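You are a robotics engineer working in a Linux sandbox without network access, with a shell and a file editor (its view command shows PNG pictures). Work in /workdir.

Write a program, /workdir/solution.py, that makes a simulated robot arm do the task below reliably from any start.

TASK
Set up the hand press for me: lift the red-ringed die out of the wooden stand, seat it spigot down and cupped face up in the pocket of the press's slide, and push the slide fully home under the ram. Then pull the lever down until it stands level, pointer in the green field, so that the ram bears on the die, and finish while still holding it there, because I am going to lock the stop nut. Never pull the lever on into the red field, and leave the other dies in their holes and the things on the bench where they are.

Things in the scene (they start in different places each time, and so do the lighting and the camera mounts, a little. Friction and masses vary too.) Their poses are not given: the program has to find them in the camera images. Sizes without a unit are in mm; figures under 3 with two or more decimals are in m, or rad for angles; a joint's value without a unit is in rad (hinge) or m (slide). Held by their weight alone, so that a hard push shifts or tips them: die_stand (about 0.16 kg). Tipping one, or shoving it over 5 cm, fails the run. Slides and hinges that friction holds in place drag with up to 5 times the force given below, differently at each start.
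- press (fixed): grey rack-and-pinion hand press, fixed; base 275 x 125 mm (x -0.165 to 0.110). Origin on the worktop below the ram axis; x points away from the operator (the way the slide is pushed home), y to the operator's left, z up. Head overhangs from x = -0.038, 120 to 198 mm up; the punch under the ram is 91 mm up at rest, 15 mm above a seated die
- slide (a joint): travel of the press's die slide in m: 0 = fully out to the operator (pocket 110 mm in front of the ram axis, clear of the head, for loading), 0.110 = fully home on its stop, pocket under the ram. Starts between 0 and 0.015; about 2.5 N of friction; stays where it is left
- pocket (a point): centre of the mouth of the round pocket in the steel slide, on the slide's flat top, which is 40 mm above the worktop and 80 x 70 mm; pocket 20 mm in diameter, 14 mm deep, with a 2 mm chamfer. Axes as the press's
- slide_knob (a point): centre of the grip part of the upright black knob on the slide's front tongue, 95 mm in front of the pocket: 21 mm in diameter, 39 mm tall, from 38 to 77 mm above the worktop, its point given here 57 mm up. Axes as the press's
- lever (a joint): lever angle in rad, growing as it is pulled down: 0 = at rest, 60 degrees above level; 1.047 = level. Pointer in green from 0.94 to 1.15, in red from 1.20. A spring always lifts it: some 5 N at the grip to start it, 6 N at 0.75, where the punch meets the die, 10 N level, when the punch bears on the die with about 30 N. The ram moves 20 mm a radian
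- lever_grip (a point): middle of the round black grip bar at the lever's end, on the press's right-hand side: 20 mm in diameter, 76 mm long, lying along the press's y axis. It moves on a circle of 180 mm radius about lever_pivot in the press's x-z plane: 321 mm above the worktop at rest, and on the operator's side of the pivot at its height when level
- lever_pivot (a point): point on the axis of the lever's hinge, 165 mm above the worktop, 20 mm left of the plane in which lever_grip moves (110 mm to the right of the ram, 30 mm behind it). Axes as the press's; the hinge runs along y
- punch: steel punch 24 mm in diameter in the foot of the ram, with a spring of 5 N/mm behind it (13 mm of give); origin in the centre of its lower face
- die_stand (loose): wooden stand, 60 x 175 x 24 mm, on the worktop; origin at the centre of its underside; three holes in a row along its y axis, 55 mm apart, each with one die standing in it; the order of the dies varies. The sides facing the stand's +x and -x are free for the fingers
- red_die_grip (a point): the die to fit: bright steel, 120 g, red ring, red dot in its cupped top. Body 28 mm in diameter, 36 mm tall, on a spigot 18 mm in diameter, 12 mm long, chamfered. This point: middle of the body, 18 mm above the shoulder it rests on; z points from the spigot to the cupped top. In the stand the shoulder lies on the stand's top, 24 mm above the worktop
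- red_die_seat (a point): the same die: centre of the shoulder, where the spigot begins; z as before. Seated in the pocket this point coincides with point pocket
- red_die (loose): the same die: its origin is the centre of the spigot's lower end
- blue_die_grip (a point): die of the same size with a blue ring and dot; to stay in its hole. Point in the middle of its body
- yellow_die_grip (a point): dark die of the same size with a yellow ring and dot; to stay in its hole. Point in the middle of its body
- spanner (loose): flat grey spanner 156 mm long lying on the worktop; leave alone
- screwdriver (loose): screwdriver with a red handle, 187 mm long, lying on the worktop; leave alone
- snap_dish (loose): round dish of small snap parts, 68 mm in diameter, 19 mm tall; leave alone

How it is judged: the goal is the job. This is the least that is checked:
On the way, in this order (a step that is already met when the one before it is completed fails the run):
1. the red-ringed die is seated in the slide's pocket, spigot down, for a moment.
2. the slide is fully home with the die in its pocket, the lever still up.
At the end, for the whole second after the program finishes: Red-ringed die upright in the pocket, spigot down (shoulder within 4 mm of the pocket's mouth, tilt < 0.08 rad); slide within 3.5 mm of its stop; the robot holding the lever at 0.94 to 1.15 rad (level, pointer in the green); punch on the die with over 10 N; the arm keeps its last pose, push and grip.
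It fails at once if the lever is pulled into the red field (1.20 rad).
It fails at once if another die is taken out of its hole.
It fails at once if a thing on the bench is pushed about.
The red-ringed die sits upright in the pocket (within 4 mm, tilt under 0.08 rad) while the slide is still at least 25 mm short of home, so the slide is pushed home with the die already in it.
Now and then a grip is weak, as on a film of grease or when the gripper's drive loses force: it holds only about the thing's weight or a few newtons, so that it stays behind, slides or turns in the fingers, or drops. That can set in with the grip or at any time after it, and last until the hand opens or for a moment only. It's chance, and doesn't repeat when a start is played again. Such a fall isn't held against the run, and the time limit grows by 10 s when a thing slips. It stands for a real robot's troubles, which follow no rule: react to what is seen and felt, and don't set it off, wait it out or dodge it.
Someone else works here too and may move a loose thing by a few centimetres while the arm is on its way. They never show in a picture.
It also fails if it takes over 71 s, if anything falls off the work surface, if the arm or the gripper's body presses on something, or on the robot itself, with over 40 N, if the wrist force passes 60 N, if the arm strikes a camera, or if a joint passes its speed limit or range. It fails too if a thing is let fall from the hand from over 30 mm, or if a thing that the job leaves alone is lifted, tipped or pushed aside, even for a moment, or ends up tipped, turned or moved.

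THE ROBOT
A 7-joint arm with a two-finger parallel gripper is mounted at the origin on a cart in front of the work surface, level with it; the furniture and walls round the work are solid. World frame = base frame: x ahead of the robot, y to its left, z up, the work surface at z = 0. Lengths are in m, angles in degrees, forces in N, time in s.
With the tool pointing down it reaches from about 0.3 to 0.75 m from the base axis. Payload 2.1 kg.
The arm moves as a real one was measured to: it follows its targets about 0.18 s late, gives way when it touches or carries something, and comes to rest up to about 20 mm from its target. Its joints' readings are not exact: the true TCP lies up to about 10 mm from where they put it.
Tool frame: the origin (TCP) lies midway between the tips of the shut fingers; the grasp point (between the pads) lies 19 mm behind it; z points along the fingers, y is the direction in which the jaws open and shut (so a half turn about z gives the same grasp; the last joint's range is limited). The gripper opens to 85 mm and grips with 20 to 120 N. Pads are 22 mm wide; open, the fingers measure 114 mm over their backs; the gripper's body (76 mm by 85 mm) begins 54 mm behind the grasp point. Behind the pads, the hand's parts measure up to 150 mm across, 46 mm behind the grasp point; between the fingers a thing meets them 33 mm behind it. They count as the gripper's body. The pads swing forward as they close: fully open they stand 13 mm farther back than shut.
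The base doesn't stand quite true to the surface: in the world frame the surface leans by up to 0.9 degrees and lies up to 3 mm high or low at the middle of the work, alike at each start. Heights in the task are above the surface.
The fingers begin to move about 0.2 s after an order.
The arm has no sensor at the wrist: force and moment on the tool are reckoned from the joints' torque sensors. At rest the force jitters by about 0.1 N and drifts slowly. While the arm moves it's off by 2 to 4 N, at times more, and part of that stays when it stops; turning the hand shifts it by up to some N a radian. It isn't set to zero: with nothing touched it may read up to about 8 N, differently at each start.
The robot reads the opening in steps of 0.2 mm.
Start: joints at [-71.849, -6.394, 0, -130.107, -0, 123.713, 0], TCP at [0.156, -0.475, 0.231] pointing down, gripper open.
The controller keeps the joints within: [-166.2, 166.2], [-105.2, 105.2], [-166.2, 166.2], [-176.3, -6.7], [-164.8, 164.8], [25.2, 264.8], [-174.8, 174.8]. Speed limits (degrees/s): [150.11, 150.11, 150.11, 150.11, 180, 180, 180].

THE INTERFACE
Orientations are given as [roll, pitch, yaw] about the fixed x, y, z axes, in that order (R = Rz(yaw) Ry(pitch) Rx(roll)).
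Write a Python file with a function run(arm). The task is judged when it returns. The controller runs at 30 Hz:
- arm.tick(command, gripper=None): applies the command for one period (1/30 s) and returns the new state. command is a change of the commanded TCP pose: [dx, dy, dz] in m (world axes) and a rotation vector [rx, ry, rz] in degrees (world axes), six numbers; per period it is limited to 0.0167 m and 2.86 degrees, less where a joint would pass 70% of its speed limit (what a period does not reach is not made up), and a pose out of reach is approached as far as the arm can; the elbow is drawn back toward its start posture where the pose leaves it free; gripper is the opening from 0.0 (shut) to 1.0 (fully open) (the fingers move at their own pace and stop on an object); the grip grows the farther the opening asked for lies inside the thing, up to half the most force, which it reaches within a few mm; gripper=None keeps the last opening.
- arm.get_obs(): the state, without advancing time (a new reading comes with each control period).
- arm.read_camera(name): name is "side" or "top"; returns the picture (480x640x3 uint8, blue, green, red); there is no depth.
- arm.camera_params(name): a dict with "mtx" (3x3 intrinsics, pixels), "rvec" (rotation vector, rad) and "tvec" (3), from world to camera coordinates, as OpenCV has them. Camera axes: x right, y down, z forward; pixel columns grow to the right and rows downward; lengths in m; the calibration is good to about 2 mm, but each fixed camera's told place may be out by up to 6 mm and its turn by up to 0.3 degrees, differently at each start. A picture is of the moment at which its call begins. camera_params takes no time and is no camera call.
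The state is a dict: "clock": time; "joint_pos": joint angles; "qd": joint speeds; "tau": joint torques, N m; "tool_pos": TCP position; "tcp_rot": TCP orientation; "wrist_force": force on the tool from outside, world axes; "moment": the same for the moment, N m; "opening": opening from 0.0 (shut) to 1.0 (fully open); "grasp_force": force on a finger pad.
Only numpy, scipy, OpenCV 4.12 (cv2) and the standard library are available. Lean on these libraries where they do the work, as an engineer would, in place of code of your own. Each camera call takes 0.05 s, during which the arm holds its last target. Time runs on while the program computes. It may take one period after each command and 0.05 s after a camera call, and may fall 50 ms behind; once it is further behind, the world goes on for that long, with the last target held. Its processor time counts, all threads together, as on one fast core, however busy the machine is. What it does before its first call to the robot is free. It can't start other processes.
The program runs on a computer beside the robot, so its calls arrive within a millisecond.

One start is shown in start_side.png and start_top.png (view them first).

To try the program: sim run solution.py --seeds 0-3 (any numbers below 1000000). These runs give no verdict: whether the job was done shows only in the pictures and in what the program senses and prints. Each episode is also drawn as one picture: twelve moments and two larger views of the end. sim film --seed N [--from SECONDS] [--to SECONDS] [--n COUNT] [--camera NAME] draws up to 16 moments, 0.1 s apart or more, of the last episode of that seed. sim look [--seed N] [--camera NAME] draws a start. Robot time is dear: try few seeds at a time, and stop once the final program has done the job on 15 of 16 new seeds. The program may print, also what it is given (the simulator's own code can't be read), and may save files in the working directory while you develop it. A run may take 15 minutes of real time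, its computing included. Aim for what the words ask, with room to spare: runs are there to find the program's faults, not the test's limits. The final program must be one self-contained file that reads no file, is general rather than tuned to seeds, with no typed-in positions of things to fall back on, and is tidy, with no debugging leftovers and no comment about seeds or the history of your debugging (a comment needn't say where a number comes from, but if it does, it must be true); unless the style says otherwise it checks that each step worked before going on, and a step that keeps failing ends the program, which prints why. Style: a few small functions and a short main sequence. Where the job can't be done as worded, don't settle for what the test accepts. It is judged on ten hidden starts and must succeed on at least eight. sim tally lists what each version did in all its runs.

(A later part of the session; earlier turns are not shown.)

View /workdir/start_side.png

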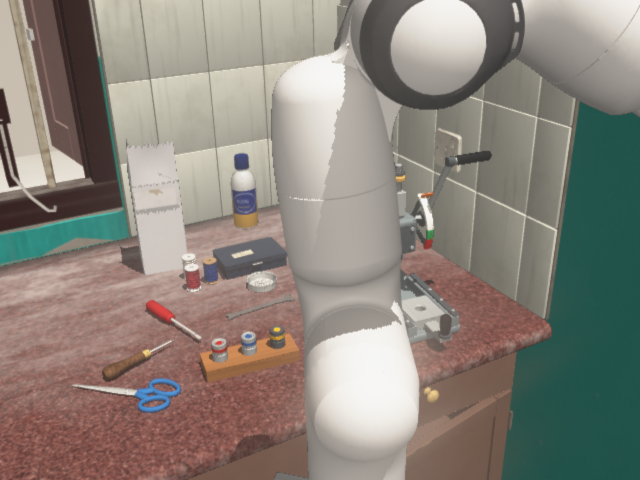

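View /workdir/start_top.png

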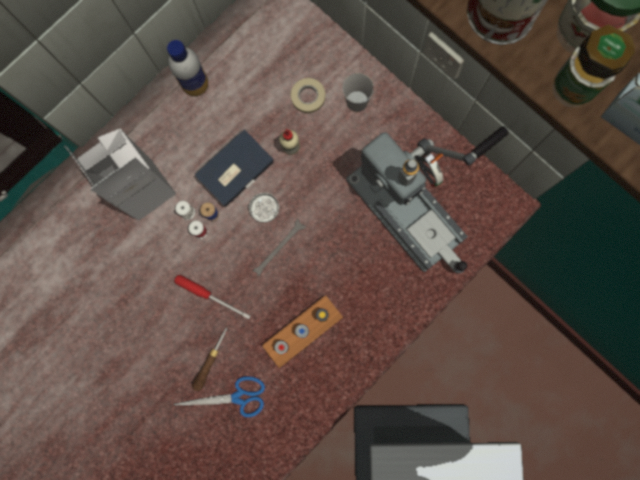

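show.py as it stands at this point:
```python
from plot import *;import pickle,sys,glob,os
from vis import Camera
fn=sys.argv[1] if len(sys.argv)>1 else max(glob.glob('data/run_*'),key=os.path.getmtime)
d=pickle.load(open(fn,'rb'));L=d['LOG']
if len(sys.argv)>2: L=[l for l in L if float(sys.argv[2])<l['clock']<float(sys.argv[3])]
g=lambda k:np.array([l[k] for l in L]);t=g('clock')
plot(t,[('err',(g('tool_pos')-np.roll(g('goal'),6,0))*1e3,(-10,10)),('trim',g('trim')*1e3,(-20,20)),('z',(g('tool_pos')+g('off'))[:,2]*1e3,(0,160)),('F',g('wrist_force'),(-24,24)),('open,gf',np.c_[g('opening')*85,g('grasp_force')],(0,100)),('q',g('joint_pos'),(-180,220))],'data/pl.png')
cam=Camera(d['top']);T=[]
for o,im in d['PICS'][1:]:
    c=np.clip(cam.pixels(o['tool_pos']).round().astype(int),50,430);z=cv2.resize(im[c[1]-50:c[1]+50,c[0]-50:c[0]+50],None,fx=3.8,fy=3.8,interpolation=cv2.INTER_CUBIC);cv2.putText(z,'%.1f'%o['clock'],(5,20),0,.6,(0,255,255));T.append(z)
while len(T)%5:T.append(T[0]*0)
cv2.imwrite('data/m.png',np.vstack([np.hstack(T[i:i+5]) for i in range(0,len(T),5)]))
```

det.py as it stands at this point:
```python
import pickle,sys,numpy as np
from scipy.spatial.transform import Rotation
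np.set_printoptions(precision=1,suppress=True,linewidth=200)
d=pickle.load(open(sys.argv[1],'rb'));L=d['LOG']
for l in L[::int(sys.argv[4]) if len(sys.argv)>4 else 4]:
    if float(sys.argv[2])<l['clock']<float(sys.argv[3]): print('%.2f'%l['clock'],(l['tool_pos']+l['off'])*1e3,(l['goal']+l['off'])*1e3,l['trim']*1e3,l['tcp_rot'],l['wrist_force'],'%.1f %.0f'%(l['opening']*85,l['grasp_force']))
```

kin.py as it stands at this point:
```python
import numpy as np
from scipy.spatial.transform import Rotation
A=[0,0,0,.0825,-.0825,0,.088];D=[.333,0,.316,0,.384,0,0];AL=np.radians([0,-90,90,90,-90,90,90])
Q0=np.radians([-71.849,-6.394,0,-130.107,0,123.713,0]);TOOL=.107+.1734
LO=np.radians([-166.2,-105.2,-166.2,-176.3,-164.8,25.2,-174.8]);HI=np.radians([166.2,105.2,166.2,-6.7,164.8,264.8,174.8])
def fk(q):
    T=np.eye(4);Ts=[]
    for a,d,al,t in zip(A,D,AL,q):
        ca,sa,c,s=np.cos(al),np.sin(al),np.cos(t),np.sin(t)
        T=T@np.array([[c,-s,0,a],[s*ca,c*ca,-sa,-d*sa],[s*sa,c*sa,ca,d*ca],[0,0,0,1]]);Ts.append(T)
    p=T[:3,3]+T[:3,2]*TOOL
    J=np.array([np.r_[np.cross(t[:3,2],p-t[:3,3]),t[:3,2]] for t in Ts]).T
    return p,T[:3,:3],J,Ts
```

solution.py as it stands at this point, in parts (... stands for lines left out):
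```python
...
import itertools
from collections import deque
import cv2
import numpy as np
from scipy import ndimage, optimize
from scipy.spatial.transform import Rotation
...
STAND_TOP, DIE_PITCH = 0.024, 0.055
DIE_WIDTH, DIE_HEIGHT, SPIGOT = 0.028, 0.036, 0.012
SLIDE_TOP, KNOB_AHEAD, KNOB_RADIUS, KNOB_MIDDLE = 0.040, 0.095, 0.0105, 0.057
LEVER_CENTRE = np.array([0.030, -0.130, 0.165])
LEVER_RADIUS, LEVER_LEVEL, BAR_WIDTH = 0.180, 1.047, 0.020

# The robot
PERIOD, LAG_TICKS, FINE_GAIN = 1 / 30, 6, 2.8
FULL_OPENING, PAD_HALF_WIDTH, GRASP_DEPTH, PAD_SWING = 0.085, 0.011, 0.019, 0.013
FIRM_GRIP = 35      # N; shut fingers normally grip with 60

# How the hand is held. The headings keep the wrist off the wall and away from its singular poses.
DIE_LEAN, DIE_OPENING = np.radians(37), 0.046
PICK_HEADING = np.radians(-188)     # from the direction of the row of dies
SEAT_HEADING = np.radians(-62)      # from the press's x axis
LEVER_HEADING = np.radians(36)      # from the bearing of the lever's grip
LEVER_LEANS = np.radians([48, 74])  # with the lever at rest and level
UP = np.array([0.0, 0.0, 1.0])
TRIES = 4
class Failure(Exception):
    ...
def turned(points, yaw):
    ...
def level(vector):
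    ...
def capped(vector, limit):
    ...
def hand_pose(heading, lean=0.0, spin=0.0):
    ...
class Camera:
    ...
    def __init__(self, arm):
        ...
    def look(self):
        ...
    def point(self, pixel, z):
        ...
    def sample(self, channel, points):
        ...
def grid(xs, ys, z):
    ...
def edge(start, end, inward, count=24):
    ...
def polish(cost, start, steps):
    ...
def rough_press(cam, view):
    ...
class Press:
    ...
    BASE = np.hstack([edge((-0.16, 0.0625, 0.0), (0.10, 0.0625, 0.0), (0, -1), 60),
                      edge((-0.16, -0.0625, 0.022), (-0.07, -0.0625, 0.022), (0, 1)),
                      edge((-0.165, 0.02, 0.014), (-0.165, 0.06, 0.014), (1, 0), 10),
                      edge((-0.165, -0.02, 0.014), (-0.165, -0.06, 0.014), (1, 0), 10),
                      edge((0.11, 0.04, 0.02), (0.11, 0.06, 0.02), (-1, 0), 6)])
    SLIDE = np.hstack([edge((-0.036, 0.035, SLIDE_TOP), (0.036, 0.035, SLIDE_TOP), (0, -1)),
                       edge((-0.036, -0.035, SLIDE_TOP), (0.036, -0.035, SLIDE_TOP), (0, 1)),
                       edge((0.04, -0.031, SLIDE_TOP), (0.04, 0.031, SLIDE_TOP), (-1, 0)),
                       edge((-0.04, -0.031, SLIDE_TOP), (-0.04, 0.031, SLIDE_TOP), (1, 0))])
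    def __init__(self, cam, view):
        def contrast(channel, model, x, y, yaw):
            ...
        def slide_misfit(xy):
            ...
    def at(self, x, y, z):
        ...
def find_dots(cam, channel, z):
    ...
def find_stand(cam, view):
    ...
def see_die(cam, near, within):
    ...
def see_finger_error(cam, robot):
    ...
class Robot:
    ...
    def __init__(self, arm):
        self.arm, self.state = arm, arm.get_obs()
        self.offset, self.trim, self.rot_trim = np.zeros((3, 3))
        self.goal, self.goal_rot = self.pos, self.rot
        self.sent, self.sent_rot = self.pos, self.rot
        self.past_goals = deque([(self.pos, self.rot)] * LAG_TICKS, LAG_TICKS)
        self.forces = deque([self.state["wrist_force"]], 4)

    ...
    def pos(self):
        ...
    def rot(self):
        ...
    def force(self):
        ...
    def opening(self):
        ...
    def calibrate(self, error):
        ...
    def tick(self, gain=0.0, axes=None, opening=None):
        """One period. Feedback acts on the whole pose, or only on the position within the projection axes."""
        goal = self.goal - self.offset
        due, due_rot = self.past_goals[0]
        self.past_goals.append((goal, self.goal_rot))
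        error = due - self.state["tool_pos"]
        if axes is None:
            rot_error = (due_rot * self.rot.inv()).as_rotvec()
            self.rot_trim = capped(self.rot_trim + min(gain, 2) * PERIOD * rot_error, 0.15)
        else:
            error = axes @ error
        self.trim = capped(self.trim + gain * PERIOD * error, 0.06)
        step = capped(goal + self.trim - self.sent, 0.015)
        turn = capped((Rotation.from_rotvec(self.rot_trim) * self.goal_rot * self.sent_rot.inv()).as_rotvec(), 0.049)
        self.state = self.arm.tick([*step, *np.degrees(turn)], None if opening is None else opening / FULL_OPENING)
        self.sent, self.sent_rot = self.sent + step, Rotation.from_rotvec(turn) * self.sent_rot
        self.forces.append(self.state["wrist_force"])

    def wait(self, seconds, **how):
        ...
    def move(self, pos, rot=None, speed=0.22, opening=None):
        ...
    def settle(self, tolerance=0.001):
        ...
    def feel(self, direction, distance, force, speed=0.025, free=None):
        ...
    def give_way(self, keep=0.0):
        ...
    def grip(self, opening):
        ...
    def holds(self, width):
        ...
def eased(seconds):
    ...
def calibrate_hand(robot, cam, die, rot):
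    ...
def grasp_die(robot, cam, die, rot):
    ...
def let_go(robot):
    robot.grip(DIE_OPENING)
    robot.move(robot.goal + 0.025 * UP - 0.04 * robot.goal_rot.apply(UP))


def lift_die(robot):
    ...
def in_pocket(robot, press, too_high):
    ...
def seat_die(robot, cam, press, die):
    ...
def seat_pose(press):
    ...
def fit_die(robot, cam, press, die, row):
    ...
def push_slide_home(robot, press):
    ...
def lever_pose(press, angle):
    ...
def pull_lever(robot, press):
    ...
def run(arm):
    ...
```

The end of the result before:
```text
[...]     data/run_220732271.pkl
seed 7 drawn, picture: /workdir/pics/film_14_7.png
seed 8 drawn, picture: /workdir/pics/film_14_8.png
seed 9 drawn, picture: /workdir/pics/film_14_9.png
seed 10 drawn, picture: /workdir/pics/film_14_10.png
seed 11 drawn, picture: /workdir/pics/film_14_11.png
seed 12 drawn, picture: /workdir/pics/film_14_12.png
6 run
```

```bash
cd /workdir; python3 show.py data/run_220732271.pkl 9 32; python3 det.py data/run_220732271.pkl 25.5 28 3;python3 det.py data/run_220732271.pkl 11.7 13.2 2
```

View /workdir/data/m.png

View /workdir/data/pl.png

```text
25.58 [571.3 100.2  55.5] [571.9 100.2  50. ] [10.2  3.8  4.1] [-178.3   37.   150.9] [2.1 4.6 1.2] 26.4 59
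25.68 [571.3 100.1  52.8] [571.9 100.2  47.5] [10.4  3.8  4.1] [-178.2   37.   150.9] [0.4 3.9 1.2] 26.4 59
25.78 [571.5 100.2  52.6] [571.9 100.2  45. ] [10.5  3.8  4.1] [-178.4   37.1  150.8] [-7.1  2.8  9.7] 26.4 60
25.88 [572.3 101.5  49.9] [572.4 101.4  47.5] [10.5  3.8  4.1] [-178.5   37.2  150.8] [-6.9  3.5 11.7] 26.4 60
25.98 [572.4 101.5  50. ] [572.4 101.4  47.5] [10.5  3.8  4.1] [-178.6   37.2  150.7] [-6.1  3.5  8.8] 26.4 60
26.08 [572.6 101.6  49.8] [572.4 101.4  47.5] [10.5  3.8  4.1] [-178.7   37.1  150.6] [1.8 4.4 0.8] 34.7 0
26.18 [573.9 102.1  50.1] [572.4 101.4  47.5] [10.5  3.8  4.1] [-178.8   37.2  150.5] [2.5 2.8 1. ] 45.9 0
26.28 [574.9 102.6  50.5] [572.4 101.4  47.5] [10.5  3.8  4.1] [-179.    37.2  150.4] [2.5 1.2 0.5] 45.9 0
26.38 [575.1 102.9  50.5] [572.2 101.5  48. ] [10.4  3.8  4. ] [-179.1   37.1  150.4] [1.9 1.7 0.5] 45.9 0
26.48 [575.1 103.2  50.4] [569.5 103.2  55.4] [10.1  3.6  3.7] [-179.1   37.1  150.3] [ 1.9  2.  -0. ] 45.9 0
26.58 [575.  104.   50.2] [564.8 106.1  68.5] [9.8 3.4 3.4] [-179.2   37.   150.3] [1.8 1.9 0.4] 45.9 0
26.68 [575.5 107.2  52.6] [559.4 109.4  83.4] [9.4 3.2 3.6] [-179.7   37.   150.1] [ 1.3  1.6 -1.8] 45.9 0
26.78 [576.8 112.2  60.8] [554.7 112.3  96.4] [8.4 2.8 4.5] [179.5  37.1 149.3] [ 1.7  2.6 -3. ] 45.9 0
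26.88 [576.1 116.9  74. ] [552.1 113.9 103.8] [6.9 2.2 5.8] [179.2  37.2 148.8] [ 2.8  2.1 -1.8] 45.9 0
27.08 [569.8 122.1 101. ] [553.6 113.5 103.9] [5.1 1.5 6.7] [178.6  37.7 148.4] [ 3.4  4.3 -0.6] 45.9 0
27.18 [566.6 121.5 106.2] [560.6 111.4 102. ] [3.5 0.6 6.6] [178.5  37.8 148.4] [ 3.6  4.2 -0.5] 45.9 0
27.28 [565.6 119.1 106.3] [569.  108.8  99.7] [ 2.2 -0.1  6.4] [178.7  37.7 148.4] [ 1.9  3.8 -1.8] 45.9 0
27.38 [566.2 114.2 105.5] [574.6 107.1  98.1] [ 1.4 -0.6  6. ] [179.   37.6 148.3] [ 2.5  4.6 -0.5] 45.9 0
27.48 [567.  108.4 104.2] [575.  106.9  98. ] [ 1.5 -1.1  5. ] [179.5  37.5 148.3] [ 2.3  5.2 -0.4] 45.9 0
27.58 [568.4 104.3 102.9] [575.  106.9  98. ] [ 3.1 -0.9  3.5] [179.8  37.4 148.3] [2.2 3.7 0.3] 45.9 0
27.68 [569.6 102.9 101.5] [575.  106.9  98. ] [4.8 0.  2.3] [-180.    37.3  148.3] [1.2 4.1 1.4] 45.9 0
27.78 [570.9 103.5 100. ] [575.  106.9  98. ] [6.2 1.1 1.4] [-179.9   37.2  148.3] [1.2 4.4 1.2] 45.9 0
27.88 [572.3 105.1  98.8] [575.  106.9  98. ] [7.2 1.9 1. ] [-179.9   37.2  148.3] [1.2 2.7 0.3] 45.9 0
11.73 [400.1 305.5  34.5] [399.2 303.8  33.6] [-3.9 -0.1  7.1] [179.6  37.1 124.5] [ 2.6  3.8 -1.7] 26.2 59
11.80 [399.7 305.1  34.2] [399.2 303.8  33.6] [-3.9 -0.1  7.1] [179.7  37.2 124.5] [3.3 4.1 0.6] 26.2 59
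11.92 [399.8 304.9  34.2] [399.2 303.8  34.5] [-3.9 -0.2  7.1] [179.7  37.2 124.5] [ 3.3  4.3 -1.1] 27.1 30
11.98 [399.7 304.7  34.2] [399.2 303.8  36.7] [-3.9 -0.3  7. ] [179.7  37.2 124.5] [ 3.6  4.  -0.8] 27.1 25
12.05 [399.8 304.6  34.2] [399.2 303.8  39.9] [-4.  -0.4  7. ] [179.7  37.2 124.4] [ 3.7  3.7 -1.7] 27.1 25
12.12 [399.8 304.6  34.4] [399.2 303.8  43.6] [-4.  -0.4  7. ] [179.7  37.2 124.4] [ 3.4  3.2 -2.7] 27.1 25
12.18 [400.  305.   35.3] [399.2 303.8  47.3] [-4.1 -0.5  7.1] [179.6  37.1 124.2] [ 3.2  1.8 -2.8] 27.1 25
12.25 [400.3 305.7  36.9] [399.2 303.8  50.5] [-4.1 -0.6  7.3] [179.3  37.  124. ] [ 2.6  2.8 -2.6] 27.1 25
12.32 [400.4 306.3  39.2] [399.2 303.8  52.8] [-4.2 -0.7  7.7] [179.1  36.9 123.8] [ 2.3  1.6 -3.1] 27.1 25
12.38 [400.2 306.4  41.9] [399.2 303.8  53.6] [-4.3 -0.9  8.1] [178.9  36.8 123.5] [ 1.4  1.7 -4.3] 27.1 25
12.45 [400.3 306.6  45. ] [399.2 303.8  51. ] [-4.5 -1.4  8.1] [178.6  36.7 123.3] [ 3.3  2.9 -3.2] 27.1 25
12.52 [400.6 307.2  47.7] [399.2 303.8  48.3] [-4.7 -1.9  8.1] [178.4  36.6 123.1] [ 2.8  2.4 -2.4] 27.1 25
12.58 [400.5 307.5  49.2] [399.2 303.8  45.6] [-5.  -2.6  8.1] [178.2  36.5 123.1] [ 1.7  3.6 -2.7] 27.1 25
12.65 [400.  306.9  49.1] [399.2 303.8  43. ] [-5.2 -3.2  8.1] [178.3  36.5 123.1] [ 2.5  4.4 -3. ] 27.1 25
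12.72 [398.9 305.4  48.2] [399.2 303.8  40.3] [-5.3 -3.8  8.1] [178.5  36.6 123.2] [ 2.2  4.8 -2.3] 27.1 25
12.78 [397.6 303.4  47. ] [399.2 303.8  37.6] [-5.2 -4.   8.1] [178.8  36.7 123.3] [ 3.4  4.4 -2.1] 27.1 25
12.85 [396.4 301.5  45.8] [399.2 303.8  35. ] [-4.8 -3.8  8.1] [179.1  36.8 123.5] [3.5 4.4 0.7] 27.1 25
12.92 [396.2 300.8  45.6] [399.2 303.8  32.3] [-4.3 -3.3  8.1] [179.1  36.8 123.5] [2.7 4.9 2.3] 27.1 25
12.98 [396.2 300.8  45.6] [396.2 300.8  45.6] [-4.3 -3.3  8.1] [179.1  36.8 123.5] [2.9 5.5 2.7] 27.1 25
13.05 [396.1 300.8  45.5] [396.2 300.8  45.6] [-4.3 -3.3  8.1] [179.1  36.8 123.5] [2.8 5.5 1.5] 27.1 25
13.12 [396.2 300.8  45.7] [396.2 300.8  45.6] [-4.3 -3.3  8.1] [179.1  36.9 123.5] [ 2.5  5.2 -0.4] 27.1 25
13.18 [396.1 300.6  45.7] [396.2 300.8  45.6] [-4.3 -3.3  8.1] [179.1  36.9 123.5] [2.7 5.2 0. ] 30.8 0
```

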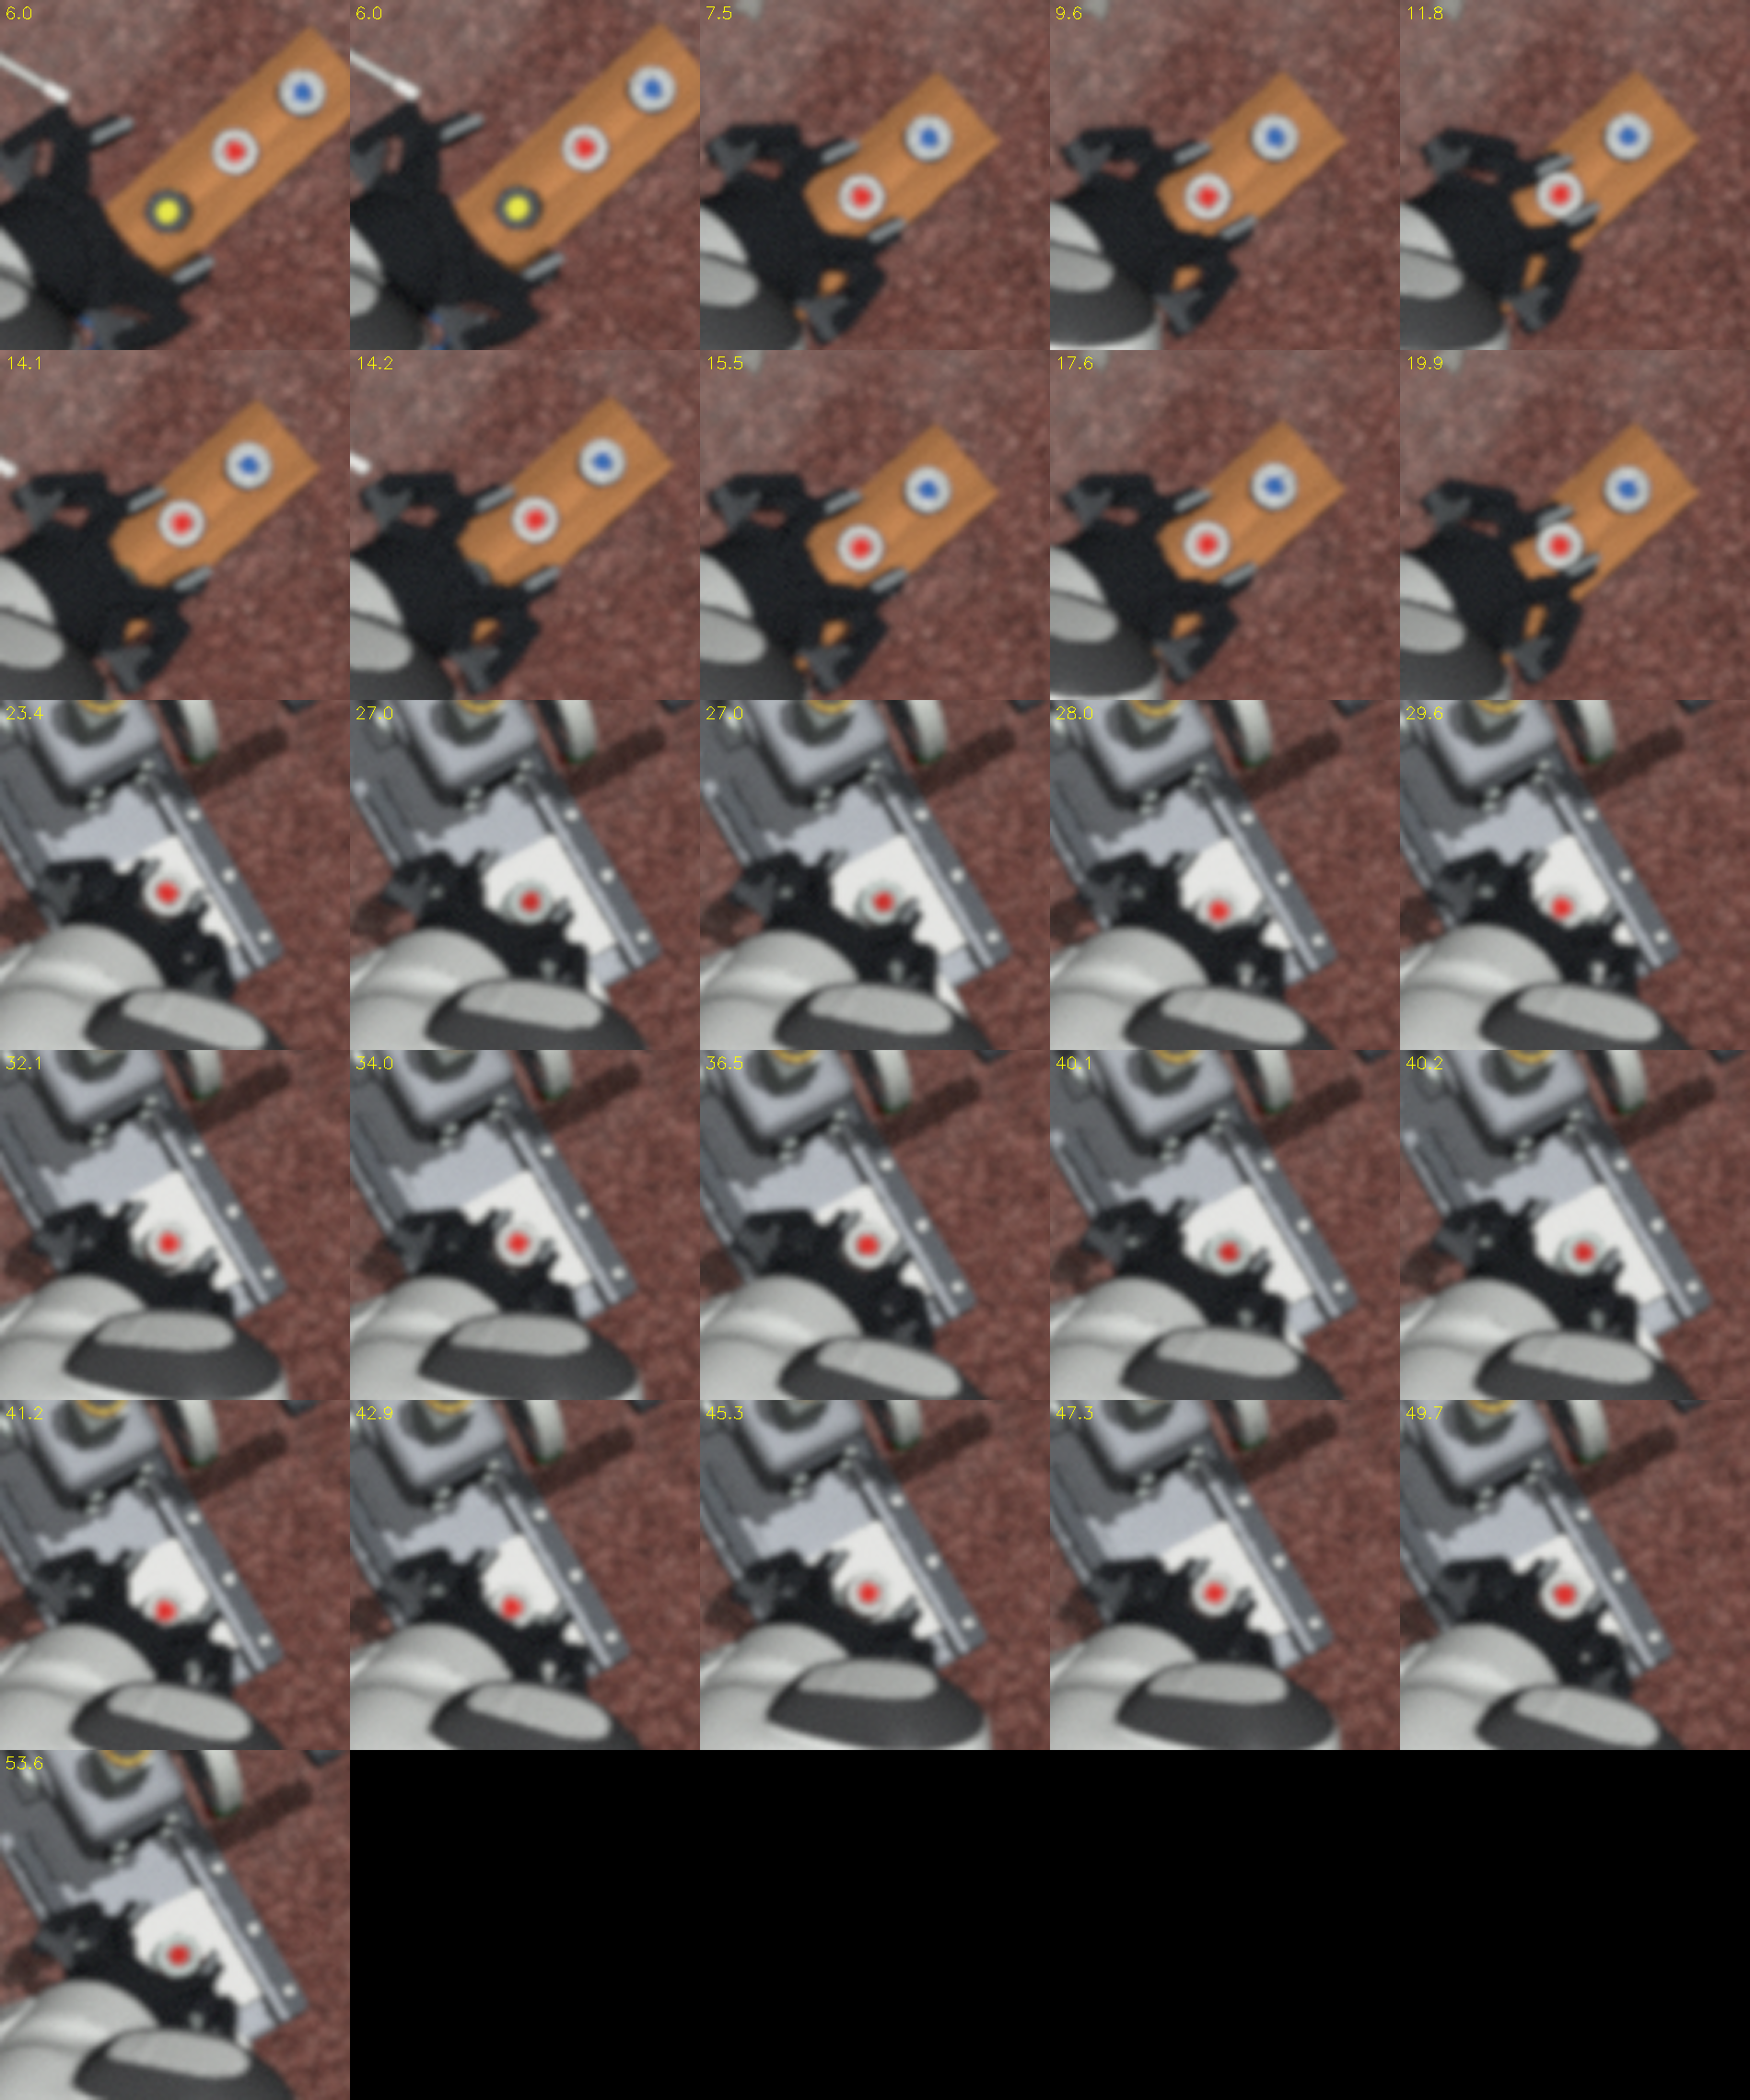

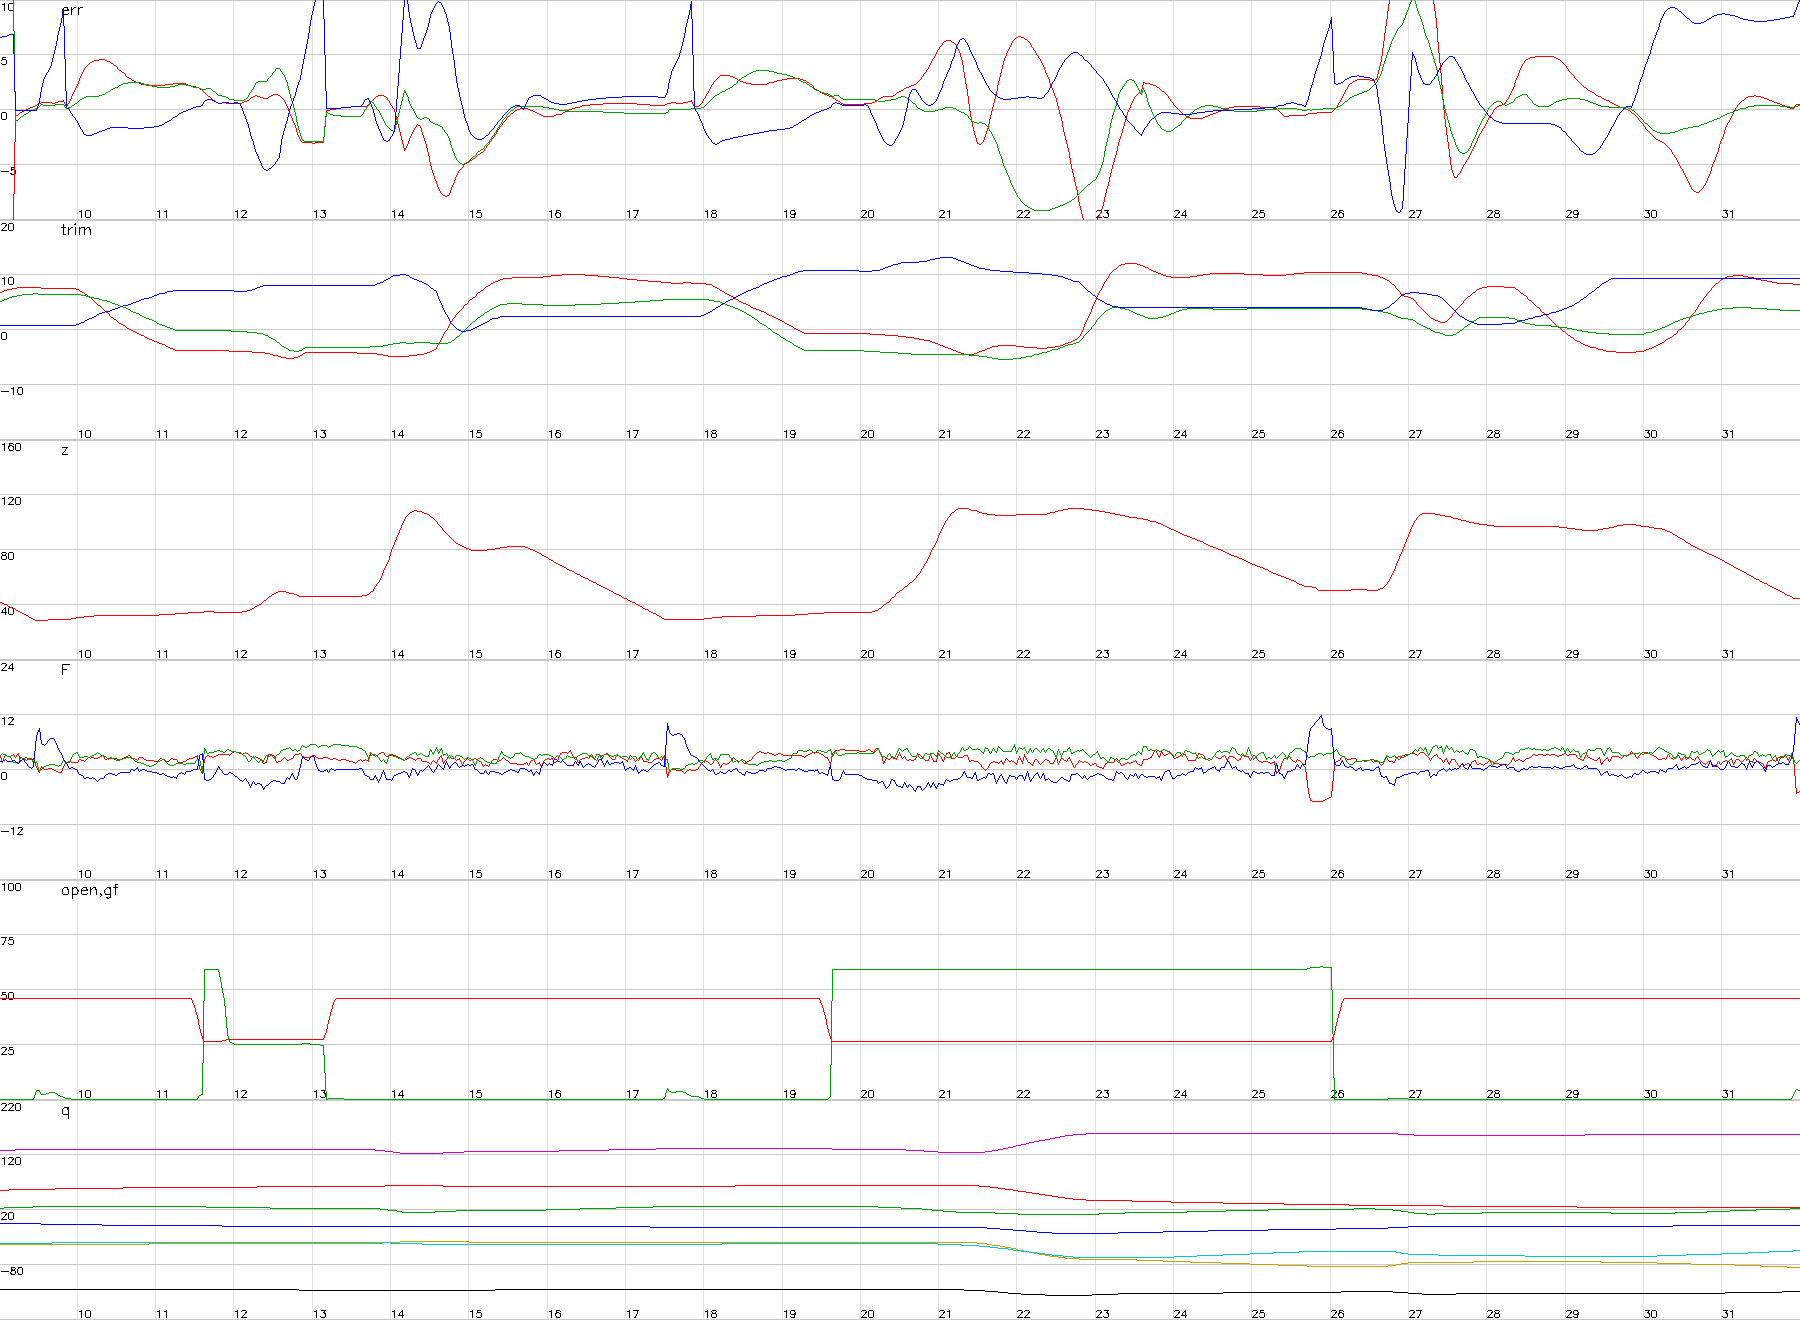

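```bash
cd /workdir; cat > fr.py <<'E'
from kin import *;import pickle,glob
np.set_printoptions(precision=2,suppress=True,linewidth=200)
for fn in ['data/first.pkl']+sorted(glob.glob('data/run_2204*')+glob.glob('data/run_220[5-7]*')):
    L=pickle.load(open(fn,'rb'))['LOG'];g=lambda k:np.array([l[k] for l in L])
    P=g('tool_pos');U=np.roll(g('goal')+g('trim'),5,0);V=np.gradient(P,axis=0)*30;Fz=g('wrist_force');r=U-P
    rad=P*[1,1,0];rad/=np.linalg.norm(rad,axis=1)[:,None];tan=np.cross([0,0,1],rad);rr=np.c_[(r*rad).sum(1),(r*tan).sum(1),r[:,2]]*1e3
    out=[]
    for nm,reg in(('stand',P[:,1]>.2),('press',(P[:,1]<.15)&(P[:,0]>.54))):
        for sg in(1,-1):
            m=reg&(P[:,2]<.11)&(sg*V[:,2]>.01)&(abs(V[:,2])<.07)&(np.linalg.norm(V[:,:2],axis=1)<.3*abs(V[:,2]))
            out.append('%s %+d %3d %s'%(nm,sg,m.sum(),np.median(rr[m],0).round(1) if m.sum() else ''))
    print(*out,sep=' | ')
E
python3 fr.py
```

```text
stand +1   6 [-5.4  0.7 10.9] | stand -1  51 [ 6.8 -0.3  0.2] | press +1   3 [-22.4 -13.3  14.4] | press -1  17 [11.2  1.9  1.1]
stand +1  19 [-6.8  0.2 12. ] | stand -1  51 [ 3.7  2.4 -0.5] | press +1   0  | press -1  49 [10.5 -0.7  5.4]
stand +1  21 [-4.8  0.8 12.3] | stand -1  53 [ 4.   2.3 -0.6] | press +1  54 [-5.9 -2.5 13. ] | press -1 310 [10.2  2.1  3.8]
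stand +1  22 [-2.6  1.2 12.3] | stand -1  52 [ 4.1  1.2 -0.6] | press +1  54 [-4.5 -2.3 13.5] | press -1 357 [10.1  0.3  4.4]
stand +1  14 [-6.9  0.4 12.9] | stand -1  57 [10.1  0.4  0.4] | press +1  23 [-4.8 -1.6 12.7] | press -1 143 [10.4  2.   3.4]
stand +1  33 [-5.6 -1.7 13.5] | stand -1 112 [10.  -1.   0.3] | press +1  45 [-5.  -1.7 12.9] | press -1 230 [10.5  2.1  3.8]
```

```bash
cd /workdir; python3 - <<'E'
s=open('solution.py').read()
def rep(a,b):
    global s
    assert a in s,a
    s=s.replace(a,b)
rep('''        self.past_goals.append((goal, self.goal_rot))
''','''        self.rising = np.clip(self.rising + (goal[2] - self.past_goals[-1][0][2]) / 0.0015, -1, 1)
        self.past_goals.append((goal, self.goal_rot))
''')
rep('''        step = capped(goal + self.trim - self.sent, 0.015)
''','''        drag = self.rising * turned(RISING_DRAG, np.arctan2(goal[1], goal[0]))
        step = capped(goal + self.trim + drag - self.sent, 0.015)
''')
rep('''        self.goal, self.goal_rot = self.pos, self.rot
''','''        self.rising = 0.0       # 1 after the goal last went up, -1 after it went down
        self.goal, self.goal_rot = self.pos, self.rot
''')
rep("FIRM_GRIP = 35      # N; shut fingers normally grip with 60\n","""FIRM_GRIP = 45                      # N; shut fingers normally grip with 60
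RISING_DRAG = (-0.0065, 0, 0.005)   # lead (outward, left, up) that joint friction takes up as the hand rises
""")
rep('''    robot.grip(DIE_OPENING)
    robot.move(robot.goal + 0.025 * UP - 0.04 * robot.goal_rot.apply(UP))
''','''    robot.grip(0.064)
    robot.move(robot.goal + 0.03 * UP - 0.03 * robot.goal_rot.apply(UP), speed=0.1)
    robot.wait(0.3, gain=1.0)
''')
open('solution.py','w').write(s)
E
cat solution.py tail.py > dbg.py; sim run dbg.py --seeds 10-12
```

```text
seed 10: ran (42.57 s)
  peaks (forces smoothed over 0.04 s; joint_speed as a share of its limit): {'wrist_N': 22.62, 'joint_speed': 0.26}
  printed:
    The die is seated, the slide is home and I am holding the lever level.
    grip falls [(18.5, 0, 30)]
    6.0 calibrate [-6.9, 1.4, 0.0] | 6.1 see_die [-0.0, -0.0] | 7.2 see_die [0.0, -0.0] | 9.6 feel (True, [362.8, 349.4, 27.1], [1.6, 1.4, 7.1]) | 9.7 see_die [0.3, -0.0] | 9.7 calibrate [0.0, 0.0, 1.6] | 11.8 grip (26.4, 59) | 11.9 see_die [-0.4, 0.2] | 15.9 see_die [0.7, 2.7] | 18.3 feel (True, [615.1, 42.3, 53.1], [0.6, 3.2, 9.2]) | 18.3 calibrate [0.7, 2.7, -3.8] | 18.9 grip (64.0, 2) | 20.1 see_die [1.5, 0.6] | 27.4 feel (False, [584.4, 32.3, 52.9], [-3.2, -2.4, 2.7]) | 29.6 feel (True, [597.5, 39.7, 53.9], [-17.0, -10.7, 8.0]) | 30.7 push_slide_home maxx -115.4 | 36.0 grip (18.9, 58) | 36.0 calibrate [1.3, 0.8, 1.7] | 41.2 pull_lever ([-3.1, 2.7, 1.1], [12.5, 7.9, 17.4], 18.7)
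    data/run_220930483.pkl
seed 11: ran (42.85 s, 0.05 s of it while the program computed)
  peaks (forces smoothed over 0.04 s; joint_speed as a share of its limit): {'wrist_N': 24.78, 'joint_speed': 0.29}
  printed:
    The die is seated, the slide is home and I am holding the lever level.
    grip falls [(18.4, 0, 30)]
    6.1 calibrate [-15.7, -3.2, 0.0] | 6.1 see_die [0.0, 0.0] | 7.6 see_die [-0.1, -0.5] | 9.7 feel (True, [432.8, 257.0, 28.6], [-4.6, 4.7, 4.9]) | 9.8 see_die [0.2, 0.5] | 9.8 calibrate [-0.0, -0.0, -0.0] | 11.9 grip (26.2, 59) | 12.0 see_die [-2.0, -1.2] | 15.7 see_die [2.1, 2.3] | 18.2 feel (True, [549.8, 60.9, 53.3], [-4.9, 4.3, 4.4]) | 18.2 calibrate [2.1, 2.3, -1.6] | 18.8 grip (64.0, 0) | 20.0 see_die [0.1, -0.3] | 27.3 feel (False, [521.5, 55.2, 54.3], [-2.9, -1.6, 1.9]) | 29.9 feel (True, [537.9, 63.7, 55.3], [-18.6, -11.3, 9.1]) | 30.9 push_slide_home maxx -114.5 | 36.2 grip (18.9, 59) | 36.2 calibrate [2.1, 1.1, 2.6] | 41.4 pull_lever ([-2.6, 3.3, 1.0], [9.1, 3.8, 12.1], 18.7)
    data/run_220945399.pkl
seed 12: ran (42.1 s)
  peaks (forces smoothed over 0.04 s; joint_speed as a share of its limit): {'wrist_N': 23.26, 'joint_speed': 0.29}
  printed:
    The die is seated, the slide is home and I am holding the lever level.
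    grip falls [(18.1, 0, 30)]
    6.1 calibrate [-7.8, 1.9, 0.0] | 6.2 see_die [0.0, 0.0] | 7.7 see_die [-0.1, 0.0] | 9.8 feel (True, [399.8, 304.1, 28.0], [0.0, 1.9, 5.7]) | 9.8 see_die [-0.0, 0.0] | 9.8 calibrate [0.0, 0.0, 0.6] | 12.0 grip (26.2, 59) | 12.1 see_die [-1.3, -0.8] | 15.6 see_die [0.7, 1.3] | 17.9 feel (True, [571.6, 99.5, 54.8], [-3.4, 3.1, 7.4]) | 17.9 calibrate [0.7, 1.3, -2.6] | 18.6 grip (64.0, 0) | 19.8 see_die [-0.6, -0.5] | 27.2 feel (False, [541.9, 89.7, 51.9], [-4.7, -3.7, 1.7]) | 29.2 feel (True, [555.6, 97.7, 52.9], [-15.1, -12.0, 5.9]) | 30.2 push_slide_home maxx -116.3 | 35.5 grip (18.9, 58) | 35.5 calibrate [2.6, 1.5, 3.4] | 40.7 pull_lever ([-2.3, 2.5, 1.1], [11.7, 7.4, 14.8], 18.7)
    data/run_220929993.pkl
seed 10 drawn, picture: /workdir/pics/film_17_10.png
seed 11 drawn, picture: /workdir/pics/film_17_11.png
seed 12 drawn, picture: /workdir/pics/film_17_12.png
3 run
```

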